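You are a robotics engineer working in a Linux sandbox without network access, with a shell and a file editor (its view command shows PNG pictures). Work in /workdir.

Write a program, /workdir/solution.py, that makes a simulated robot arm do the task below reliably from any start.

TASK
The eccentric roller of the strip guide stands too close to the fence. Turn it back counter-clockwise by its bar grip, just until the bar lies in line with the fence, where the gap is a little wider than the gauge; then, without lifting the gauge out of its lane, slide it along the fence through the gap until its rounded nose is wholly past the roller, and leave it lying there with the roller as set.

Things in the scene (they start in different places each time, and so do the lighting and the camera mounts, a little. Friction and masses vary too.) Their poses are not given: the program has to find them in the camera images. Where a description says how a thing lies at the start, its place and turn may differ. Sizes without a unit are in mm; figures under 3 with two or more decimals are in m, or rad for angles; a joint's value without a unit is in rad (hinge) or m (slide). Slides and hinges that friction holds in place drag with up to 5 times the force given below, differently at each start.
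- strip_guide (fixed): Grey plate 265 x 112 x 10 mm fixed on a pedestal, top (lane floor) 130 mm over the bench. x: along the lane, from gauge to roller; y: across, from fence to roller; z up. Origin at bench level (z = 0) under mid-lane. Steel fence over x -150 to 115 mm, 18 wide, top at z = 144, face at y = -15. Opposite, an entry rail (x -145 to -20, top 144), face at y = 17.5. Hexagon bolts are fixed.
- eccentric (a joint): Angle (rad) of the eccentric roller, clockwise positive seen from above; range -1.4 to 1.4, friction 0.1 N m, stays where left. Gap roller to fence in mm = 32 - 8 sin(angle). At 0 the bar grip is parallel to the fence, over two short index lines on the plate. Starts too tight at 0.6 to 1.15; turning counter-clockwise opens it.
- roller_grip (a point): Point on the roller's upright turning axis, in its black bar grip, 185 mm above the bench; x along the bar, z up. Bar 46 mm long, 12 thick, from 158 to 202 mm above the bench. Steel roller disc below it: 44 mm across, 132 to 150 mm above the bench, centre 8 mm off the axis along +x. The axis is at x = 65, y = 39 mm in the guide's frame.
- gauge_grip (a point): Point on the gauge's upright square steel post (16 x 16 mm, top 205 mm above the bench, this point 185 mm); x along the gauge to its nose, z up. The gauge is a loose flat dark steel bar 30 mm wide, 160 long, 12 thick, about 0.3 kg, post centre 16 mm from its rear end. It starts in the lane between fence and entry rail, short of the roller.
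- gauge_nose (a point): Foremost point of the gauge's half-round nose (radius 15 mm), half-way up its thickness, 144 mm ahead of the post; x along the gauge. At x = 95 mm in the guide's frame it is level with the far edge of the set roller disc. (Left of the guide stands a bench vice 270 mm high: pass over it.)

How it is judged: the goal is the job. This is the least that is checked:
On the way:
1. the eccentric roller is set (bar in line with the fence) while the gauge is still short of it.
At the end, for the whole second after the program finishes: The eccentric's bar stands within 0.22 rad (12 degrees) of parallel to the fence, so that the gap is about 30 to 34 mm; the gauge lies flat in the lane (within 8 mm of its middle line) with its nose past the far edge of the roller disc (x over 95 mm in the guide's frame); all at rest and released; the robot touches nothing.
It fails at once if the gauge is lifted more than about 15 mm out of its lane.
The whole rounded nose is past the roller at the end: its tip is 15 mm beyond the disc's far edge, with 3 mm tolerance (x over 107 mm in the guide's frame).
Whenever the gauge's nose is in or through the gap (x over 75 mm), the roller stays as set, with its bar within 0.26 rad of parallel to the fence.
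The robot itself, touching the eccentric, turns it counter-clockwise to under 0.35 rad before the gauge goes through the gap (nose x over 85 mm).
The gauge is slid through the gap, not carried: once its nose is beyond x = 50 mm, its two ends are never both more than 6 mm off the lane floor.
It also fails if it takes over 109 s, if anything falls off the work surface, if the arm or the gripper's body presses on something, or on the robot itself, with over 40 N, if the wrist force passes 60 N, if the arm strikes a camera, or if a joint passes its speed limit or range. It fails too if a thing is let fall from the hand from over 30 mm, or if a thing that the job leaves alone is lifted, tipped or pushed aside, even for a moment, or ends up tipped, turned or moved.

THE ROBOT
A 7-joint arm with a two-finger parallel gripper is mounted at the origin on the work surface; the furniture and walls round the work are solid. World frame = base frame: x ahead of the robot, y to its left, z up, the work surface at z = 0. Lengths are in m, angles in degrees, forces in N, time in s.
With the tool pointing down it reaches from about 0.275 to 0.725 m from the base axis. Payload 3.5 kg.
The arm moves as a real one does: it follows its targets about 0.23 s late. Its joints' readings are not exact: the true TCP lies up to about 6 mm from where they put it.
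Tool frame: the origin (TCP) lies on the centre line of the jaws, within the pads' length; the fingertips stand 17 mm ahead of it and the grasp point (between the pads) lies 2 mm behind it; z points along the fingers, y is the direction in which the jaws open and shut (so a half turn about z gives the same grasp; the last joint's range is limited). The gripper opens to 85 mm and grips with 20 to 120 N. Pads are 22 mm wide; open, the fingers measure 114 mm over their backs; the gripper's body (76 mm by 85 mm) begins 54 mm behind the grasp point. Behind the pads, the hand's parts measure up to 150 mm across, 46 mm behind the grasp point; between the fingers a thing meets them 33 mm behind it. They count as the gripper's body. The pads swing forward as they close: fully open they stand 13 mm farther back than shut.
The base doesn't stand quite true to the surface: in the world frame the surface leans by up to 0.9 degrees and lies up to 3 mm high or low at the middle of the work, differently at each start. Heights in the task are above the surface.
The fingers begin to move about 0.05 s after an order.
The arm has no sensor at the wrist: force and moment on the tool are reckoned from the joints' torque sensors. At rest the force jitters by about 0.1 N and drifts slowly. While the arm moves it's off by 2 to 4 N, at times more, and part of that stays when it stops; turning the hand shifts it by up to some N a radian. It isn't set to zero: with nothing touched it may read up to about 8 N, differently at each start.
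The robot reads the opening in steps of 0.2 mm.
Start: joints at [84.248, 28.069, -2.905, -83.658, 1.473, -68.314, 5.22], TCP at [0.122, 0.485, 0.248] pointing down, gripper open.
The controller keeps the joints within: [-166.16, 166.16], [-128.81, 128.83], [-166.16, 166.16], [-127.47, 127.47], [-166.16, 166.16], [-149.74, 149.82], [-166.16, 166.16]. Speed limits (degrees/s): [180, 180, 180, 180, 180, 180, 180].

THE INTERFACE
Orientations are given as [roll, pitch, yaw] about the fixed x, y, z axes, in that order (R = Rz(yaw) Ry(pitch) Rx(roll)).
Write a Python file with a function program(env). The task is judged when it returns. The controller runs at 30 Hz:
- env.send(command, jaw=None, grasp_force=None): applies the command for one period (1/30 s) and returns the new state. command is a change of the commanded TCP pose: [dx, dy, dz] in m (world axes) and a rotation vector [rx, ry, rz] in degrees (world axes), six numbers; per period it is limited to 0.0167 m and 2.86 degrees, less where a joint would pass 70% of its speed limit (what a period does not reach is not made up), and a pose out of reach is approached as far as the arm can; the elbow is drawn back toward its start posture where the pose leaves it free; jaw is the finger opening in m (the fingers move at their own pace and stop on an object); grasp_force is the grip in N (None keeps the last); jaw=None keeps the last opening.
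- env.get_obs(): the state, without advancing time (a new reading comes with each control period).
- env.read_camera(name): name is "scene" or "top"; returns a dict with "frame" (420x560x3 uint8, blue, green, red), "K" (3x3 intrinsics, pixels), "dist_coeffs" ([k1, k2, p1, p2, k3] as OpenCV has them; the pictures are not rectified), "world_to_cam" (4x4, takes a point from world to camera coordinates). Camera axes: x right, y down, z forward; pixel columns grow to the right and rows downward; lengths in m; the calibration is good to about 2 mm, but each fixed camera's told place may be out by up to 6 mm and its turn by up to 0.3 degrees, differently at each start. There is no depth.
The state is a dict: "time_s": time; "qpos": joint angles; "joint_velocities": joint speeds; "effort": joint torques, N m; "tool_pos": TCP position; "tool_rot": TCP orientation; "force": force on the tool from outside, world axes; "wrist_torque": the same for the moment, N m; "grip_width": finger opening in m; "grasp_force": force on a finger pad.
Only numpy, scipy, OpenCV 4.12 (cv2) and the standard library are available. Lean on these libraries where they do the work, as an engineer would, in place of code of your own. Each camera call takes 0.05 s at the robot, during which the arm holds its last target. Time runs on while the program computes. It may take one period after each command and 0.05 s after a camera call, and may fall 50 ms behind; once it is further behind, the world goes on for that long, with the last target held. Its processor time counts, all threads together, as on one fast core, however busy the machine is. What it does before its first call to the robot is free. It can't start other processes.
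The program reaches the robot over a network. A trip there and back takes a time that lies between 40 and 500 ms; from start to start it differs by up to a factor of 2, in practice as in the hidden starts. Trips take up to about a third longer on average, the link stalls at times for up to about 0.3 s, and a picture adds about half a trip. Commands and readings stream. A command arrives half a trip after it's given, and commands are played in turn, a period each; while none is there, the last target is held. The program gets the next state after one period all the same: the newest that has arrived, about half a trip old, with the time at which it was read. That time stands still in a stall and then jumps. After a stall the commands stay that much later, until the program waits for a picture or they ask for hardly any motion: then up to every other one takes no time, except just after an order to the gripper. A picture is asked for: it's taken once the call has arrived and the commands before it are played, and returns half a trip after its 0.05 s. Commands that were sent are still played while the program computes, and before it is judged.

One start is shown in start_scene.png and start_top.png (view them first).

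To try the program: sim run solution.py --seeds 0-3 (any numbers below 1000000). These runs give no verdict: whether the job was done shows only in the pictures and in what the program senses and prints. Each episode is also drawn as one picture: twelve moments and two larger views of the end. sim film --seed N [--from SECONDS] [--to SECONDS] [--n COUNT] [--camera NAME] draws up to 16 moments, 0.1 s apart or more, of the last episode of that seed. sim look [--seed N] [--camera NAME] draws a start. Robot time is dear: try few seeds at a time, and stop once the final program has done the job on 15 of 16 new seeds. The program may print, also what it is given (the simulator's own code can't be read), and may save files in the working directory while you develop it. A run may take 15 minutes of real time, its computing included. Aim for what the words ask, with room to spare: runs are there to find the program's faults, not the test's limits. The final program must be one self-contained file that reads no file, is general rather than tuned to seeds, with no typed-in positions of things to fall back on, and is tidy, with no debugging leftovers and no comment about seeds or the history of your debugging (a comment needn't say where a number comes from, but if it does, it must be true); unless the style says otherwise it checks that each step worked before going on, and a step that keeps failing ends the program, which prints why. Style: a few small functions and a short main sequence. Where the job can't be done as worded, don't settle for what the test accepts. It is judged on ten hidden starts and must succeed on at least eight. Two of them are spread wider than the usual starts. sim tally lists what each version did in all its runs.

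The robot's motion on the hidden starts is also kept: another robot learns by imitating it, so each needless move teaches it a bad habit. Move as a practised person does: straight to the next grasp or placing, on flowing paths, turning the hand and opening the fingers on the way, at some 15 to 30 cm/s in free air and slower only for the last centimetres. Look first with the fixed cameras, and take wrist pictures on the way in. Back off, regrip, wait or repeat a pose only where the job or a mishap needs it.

View /workdir/start_scene.png

View /workdir/start_top.png

```bash
cd /workdir; ls -la; sim --help; sim run --help; sim look --help; sim film --help; nproc
```

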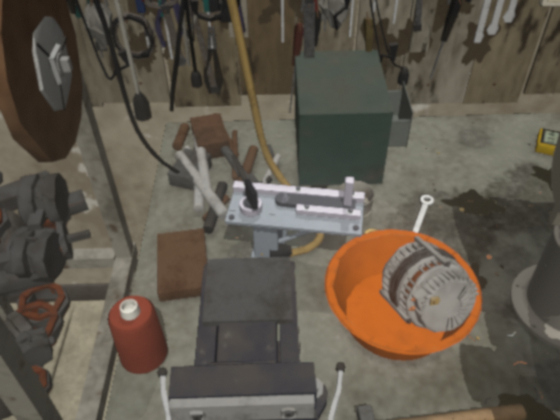

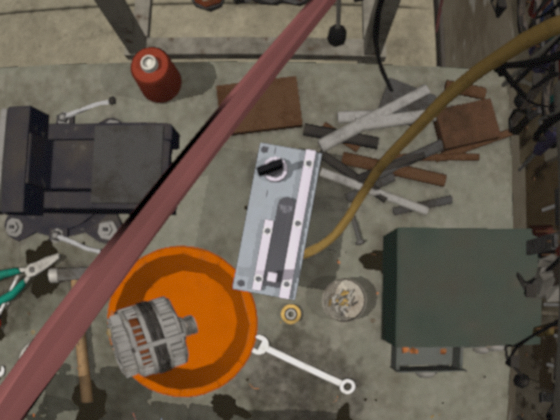

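```text
total 612
drwxr-xr-x  3 agent agent   4096 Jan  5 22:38 .
drwxr-xr-x 23 root  root    4096 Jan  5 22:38 ..
drwxr-xr-x  2 agent agent   4096 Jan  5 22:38 pics
-rw-r--r--  1 agent agent 265912 Jan  1  1970 start_scene.png
-rw-r--r--  1 agent agent 346665 Jan  1  1970 start_top.png
usage: sim [-h] {run,look,film,tally} ...

positional arguments:
  {run,look,film,tally}

options:
  -h, --help            show this help message and exit
usage: sim run [-h] [--seeds SEEDS] [--film] program

positional arguments:
  program

options:
  -h, --help     show this help message and exit
  --seeds SEEDS
  --film
usage: sim look [-h] [--seed SEED] [--camera CAMERA]

options:
  -h, --help       show this help message and exit
  --seed SEED
  --camera CAMERA
usage: sim film [-h] [--seed SEED] [--from START] [--to STOP] [--n N]
                [--camera CAMERA]

options:
  -h, --help       show this help message and exit
  --seed SEED
  --from START
  --to STOP
  --n N
  --camera CAMERA
4
```

```bash
cd /workdir; mkdir -p data; cat > cap.py <<'E'
import pickle,os,numpy as np
def program(env):
    d={n:env.read_camera(n) for n in("top","scene")}
    d['obs']=env.get_obs()
    k=len(os.listdir('data'))
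    pickle.dump(d,open('data/c_%d_%d.pkl'%(k,int(d['top']['frame'].sum())),'wb'))
    np.set_printoptions(precision=4,suppress=True)
    print(k,d['obs'])
    for n in("top","scene"):
        print(d[n]['K'],d[n]['dist_coeffs'],np.linalg.inv(d[n]['world_to_cam']))
E
sim run cap.py --seeds 0-1; ls data pics; sim look --seed 2; sim tally
```

```text
seed 0: ran (2.6 s)
  peaks (forces smoothed over 0.04 s; joint_speed as a share of its limit): {'wrist_N': 0.18, 'joint_speed': 0.0}
  printed:
    1 {'time_s': 1.1, 'qpos': array([ 84.2466,  28.5184,  -2.8039, -83.666 ,   1.5299, -68.3108,
             5.2197]), 'joint_velocities': array([ 0.0448,  0.1124, -0.0253, -0.0181, -0.0368, -0.0473,  0.0265]), 'effort': array([  1.1882, -67.6286,  -7.2301,  28.3318,  -1.4061,  -1.2588,
            -0.1831]), 'tool_pos': array([0.1204, 0.4845, 0.2441]), 'tool_rot': array([-179.9635,    0.4653,   75.9868]), 'force': array([ 2.6533,  2.936 , -5.8144]), 'wrist_torque': array([ 0.3656, -0.6984, -0.1819]), 'grasp_force': 0.0, 'grip_width': 0.085324}
    [[751.2563   0.     273.4158]
     [  0.     751.2563 208.9728]
     [  0.       0.       1.    ]] [-0.3946  0.      0.      0.      0.    ] [[ 0.0027 -0.9961  0.0877  0.4231]
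     [-1.     -0.0021  0.0068 -0.1618]
     [-0.0066 -0.0877 -0.9961  1.4415]
     [ 0.      0.      0.      1.    ]]
    [[575.5196   0.     286.0832]
     [  0.     575.5196 208.7844]
     [  0.       0.       1.    ]] [0.0681 0.     0.     0.     0.    ] [[-0.9986  0.0462 -0.0265  0.5354]
     [ 0.0513  0.6997 -0.7126  0.6475]
     [-0.0144 -0.7129 -0.7011  0.9441]
     [ 0.      0.      0.      1.    ]]
seed 1: ran (2.38 s)
  peaks (forces smoothed over 0.04 s; joint_speed as a share of its limit): {'wrist_N': 0.06, 'joint_speed': 0.0}
  printed:
    0 {'time_s': 0.8917, 'qpos': array([ 84.257 ,  28.0693,  -2.7999, -83.6579,   1.5312, -68.313 ,
             5.2195]), 'joint_velocities': array([ 0.0912, -0.0856,  0.0342, -0.0451, -0.0525, -0.053 ,  0.0612]), 'effort': array([ -0.4639, -75.7353,  -6.9488,  29.1937,  -2.2394,   0.9192,
            -0.184 ]), 'tool_pos': array([0.1204, 0.4854, 0.248 ]), 'tool_rot': array([-179.8953,    0.0154,   76.0009]), 'force': array([ 0.0169, -4.2741, -1.6191]), 'wrist_torque': array([-0.2373,  0.052 , -0.1786]), 'grasp_force': 0.0, 'grip_width': 0.085324}
    [[751.2563   0.     273.4158]
     [  0.     751.2563 208.9728]
     [  0.       0.       1.    ]] [-0.3946  0.      0.      0.      0.    ] [[-0.0192 -0.9985  0.051   0.4403]
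     [-0.9998  0.0189 -0.0074 -0.1593]
     [ 0.0064 -0.0511 -0.9987  1.4352]
     [ 0.      0.      0.      1.    ]]
    [[575.5196   0.     286.0832]
     [  0.     575.5196 208.7844]
     [  0.       0.       1.    ]] [0.0681 0.     0.     0.     0.    ] [[-0.9999 -0.0063 -0.0081  0.563 ]
     [ 0.0013  0.7037 -0.7105  0.6745]
     [ 0.0101 -0.7105 -0.7036  0.9361]
     [ 0.      0.      0.      1.    ]]
2 run
data:
c_0_60206695.pkl
c_1_63453202.pkl

pics:
picture: /workdir/pics/look_1.png
version 1, cap.py: 2 runs, on seeds 0-1; peak wrist force 0 N, highest fall 0 mm, largest shift of a thing to be left alone 0 mm
The program as it stands hasn't run.
```

```bash
cd /workdir; cat > cap.py <<'E'
import pickle,os,numpy as np
def program(env):
    d={n:env.read_camera(n) for n in("top","scene")}
    d['obs']=env.get_obs()
    k=int(d['top']['frame'].sum())
    pickle.dump(d,open('data/c_%d.pkl'%k,'wb'))
    print('ID',k)
E
mv data/c_1_* data/s0.pkl; mv data/c_0_* data/s1.pkl
sim run cap.py --seeds 2-13 > log; cat > ren.py <<'E'
import re,os,sys
s=None
for l in open(sys.argv[1]):
    m=re.match(r'seed (\d+)',l)
    if m: s=m[1]
    m=re.search(r'ID (\d+)',l)
    if m and os.path.exists(f'data/c_{m[1]}.pkl'): os.rename(f'data/c_{m[1]}.pkl',f'data/s{s}.pkl')
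E
python3 ren.py log; ls data
cat > mont.py <<'E'
import pickle,cv2,numpy as np
for n in('top','scene'):
    F=[pickle.load(open(f'data/s{s}.pkl','rb'))[n]['frame'] for s in range(12)]
    cv2.imwrite(f'pics/m_{n}.png',np.vstack([np.hstack(F[i:i+3]) for i in range(0,12,3)]))
E
python3 mont.py
```

View /workdir/pics/m_top.png

View /workdir/pics/m_scene.png

View /workdir/pics/look_1.png

```text
s0.pkl
s1.pkl
s10.pkl
s11.pkl
s12.pkl
s13.pkl
s2.pkl
s3.pkl
s4.pkl
s5.pkl
s6.pkl
s7.pkl
s8.pkl
s9.pkl
```

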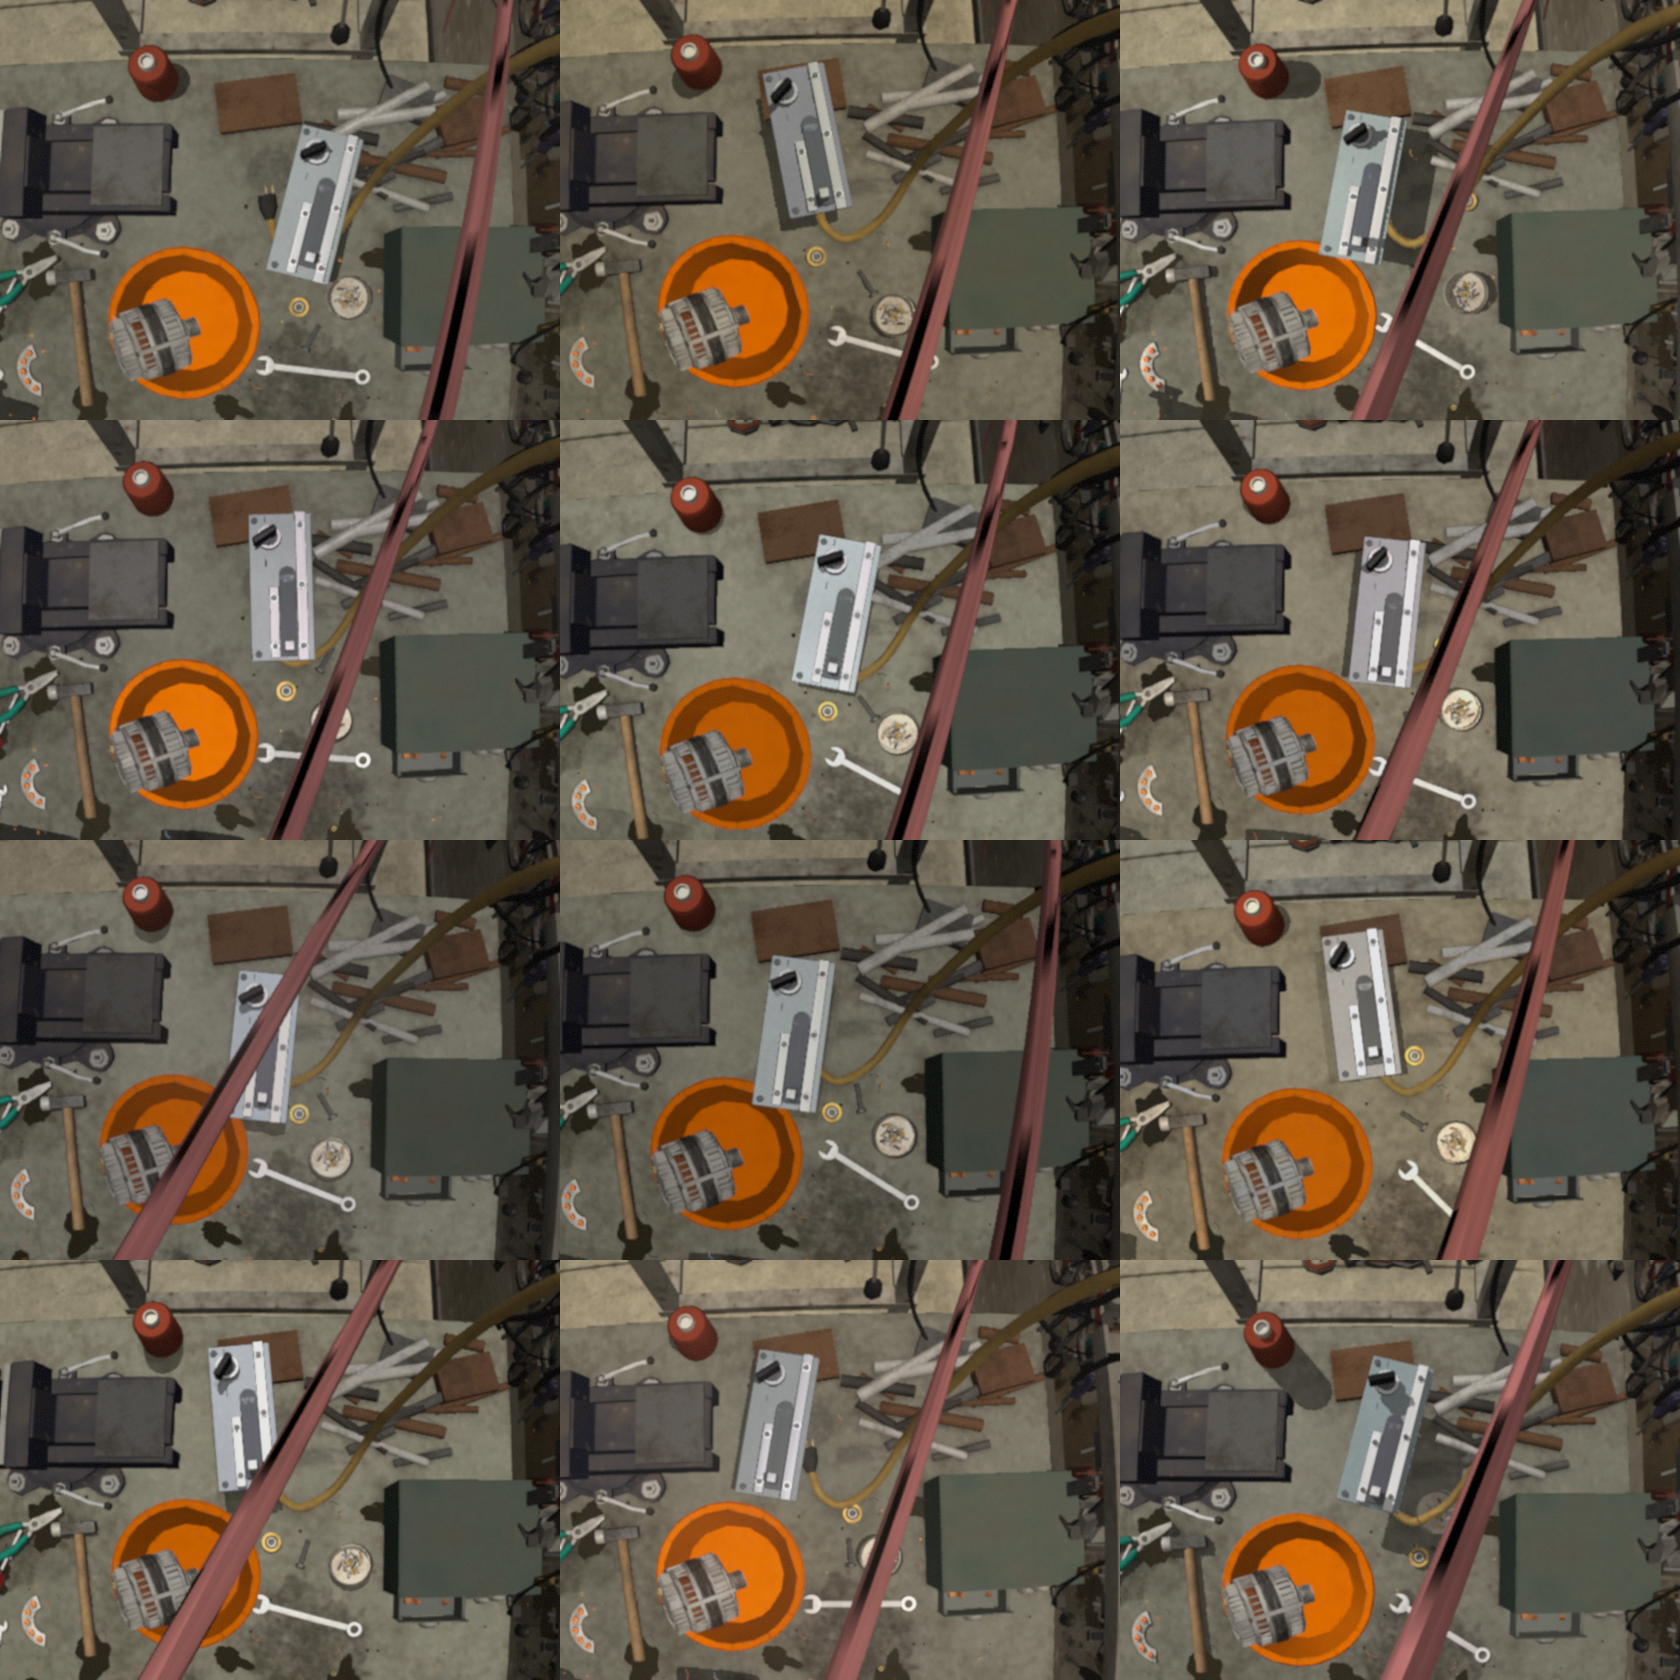

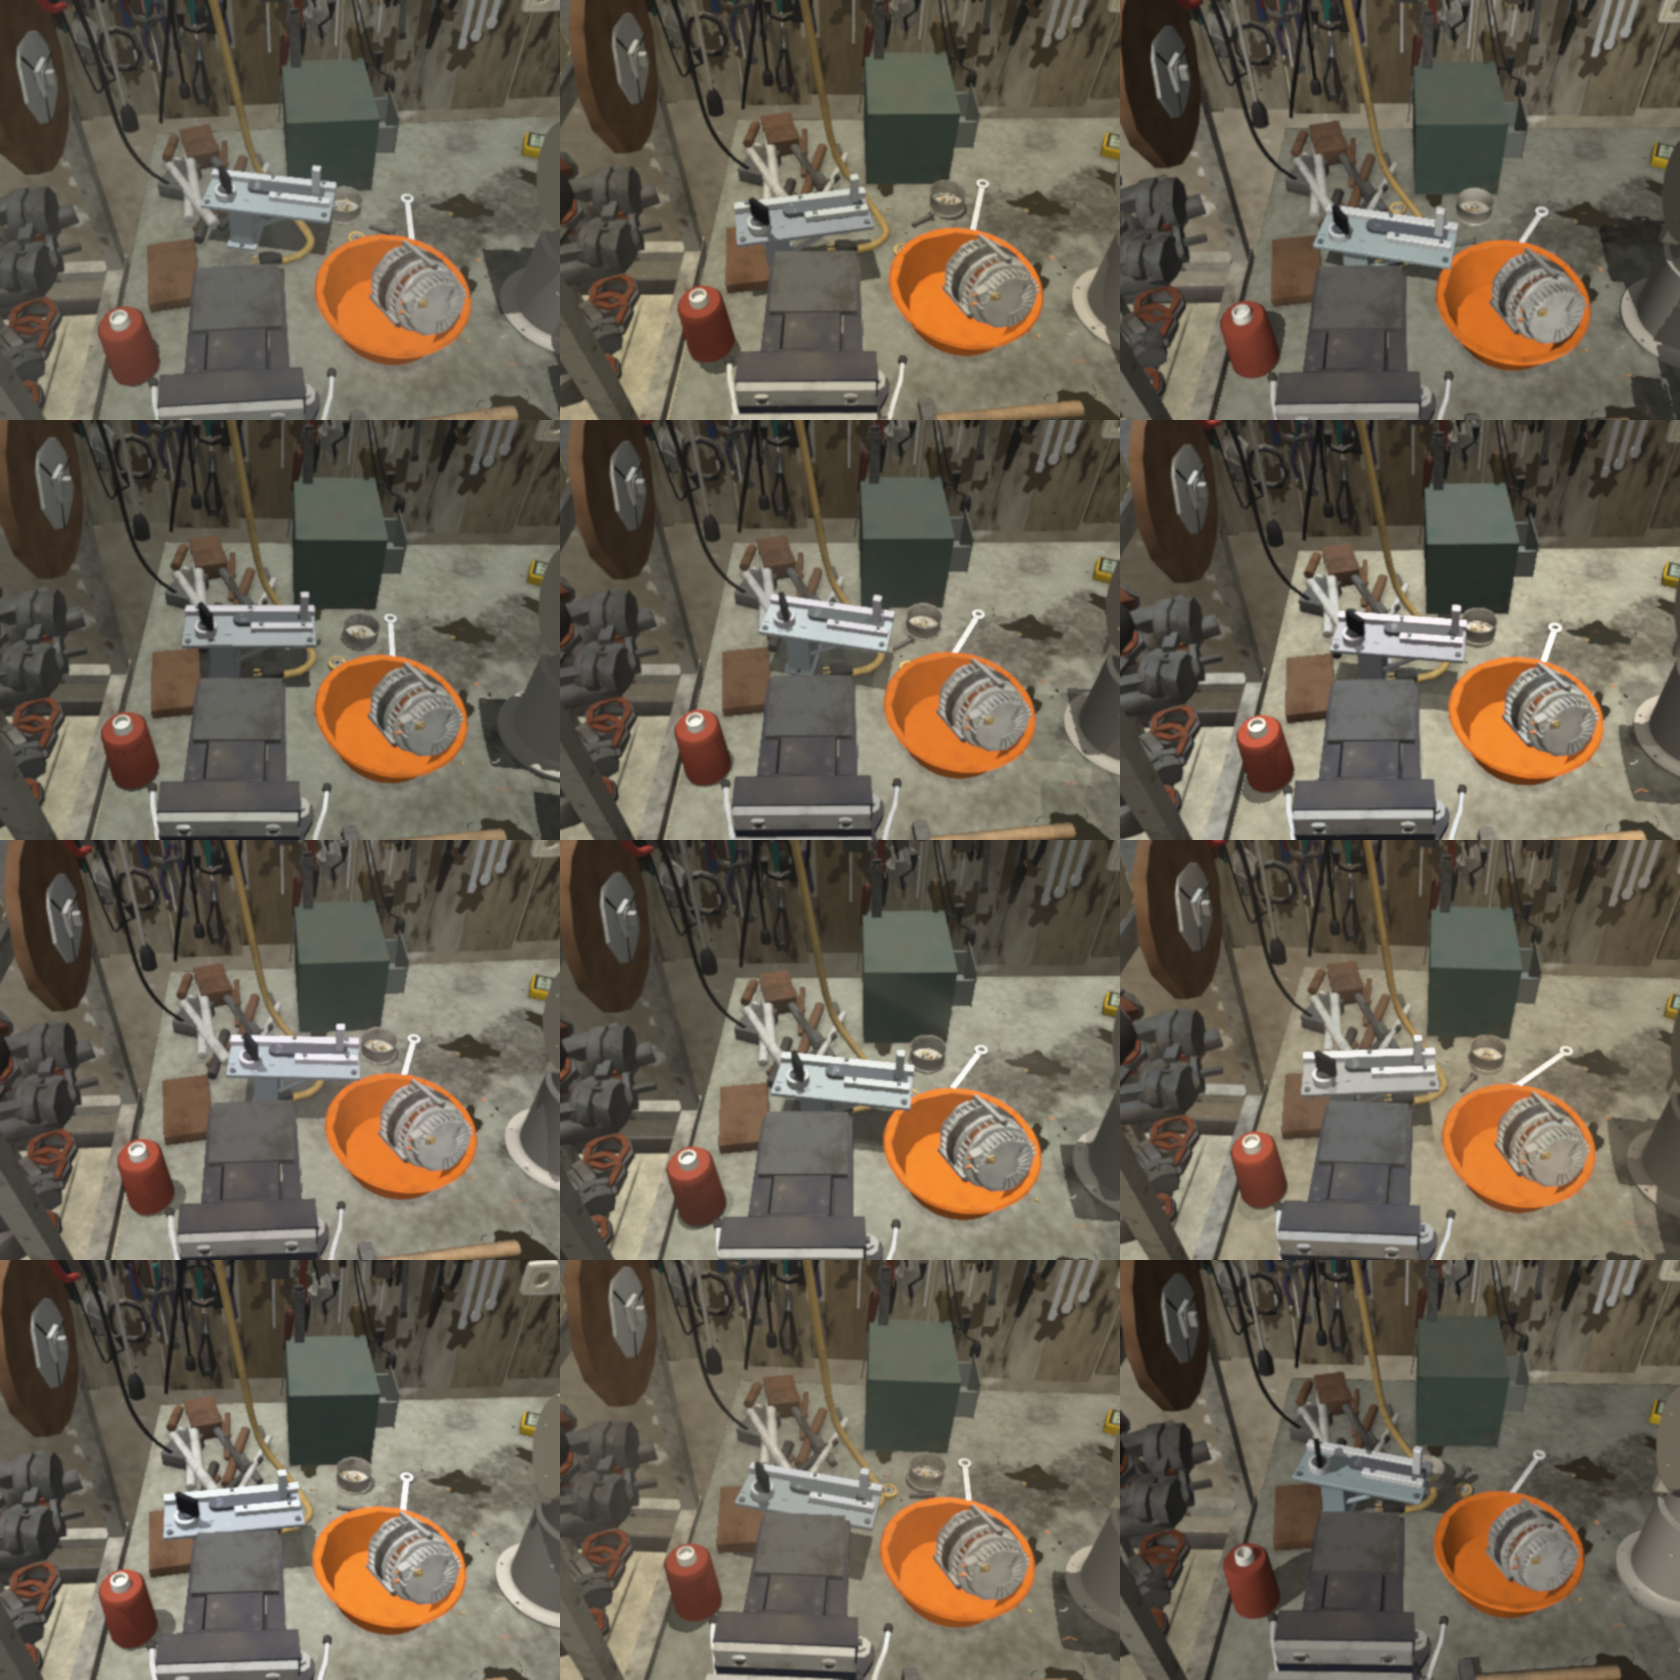

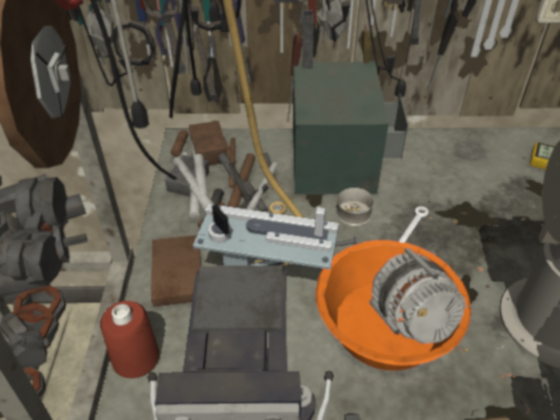

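```bash
cd /workdir; cat > zoom.py <<'E'
import pickle,cv2,numpy as np
def proj(c,P):
    T=c['world_to_cam']
    return cv2.projectPoints(np.float64(P).reshape(-1,3),cv2.Rodrigues(T[:3,:3])[0],T[:3,3],c['K'],np.array(c['dist_coeffs']))[0].reshape(-1,2)
T=[];S=[]
for s in (0,2,5,11):
    d=pickle.load(open(f'data/s{s}.pkl','rb'))
    c={0:(315,203),2:(243,187),5:(267,193),11:(263,173)}[s]
    T.append(cv2.resize(cv2.getRectSubPix(d['top']['frame'],(100,170),c),None,fx=5,fy=5,interpolation=cv2.INTER_CUBIC))
    c={0:(268,197),2:(266,235),5:(278,213),11:(240,213)}[s]
    S.append(cv2.resize(cv2.getRectSubPix(d['scene']['frame'],(160,85),c),None,fx=6,fy=6,interpolation=cv2.INTER_CUBIC))
cv2.imwrite('pics/zt.png',np.hstack(T));cv2.imwrite('pics/zs.png',np.vstack([np.hstack(S[:2]),np.hstack(S[2:])]))
d=pickle.load(open(f'data/s0.pkl','rb'))
O=[]
for n,z in(('top',.13),('top',.27)):
    X,Y=np.meshgrid(np.arange(.9,0.05,-.001),np.arange(.45,-.55,-.001),indexing='ij')
    uv=proj(d[n],np.stack([X,Y,X*0+z],-1)).reshape(*X.shape,2).astype('f')
    im=cv2.remap(d[n]['frame'],uv,None,1)
    im[::100]=255; im[:,50::100]=255
    O.append(im)
cv2.imwrite('pics/o.png',np.hstack(O))
E
python3 zoom.py
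```

View /workdir/pics/zt.png

View /workdir/pics/zs.png

View /workdir/pics/o.png

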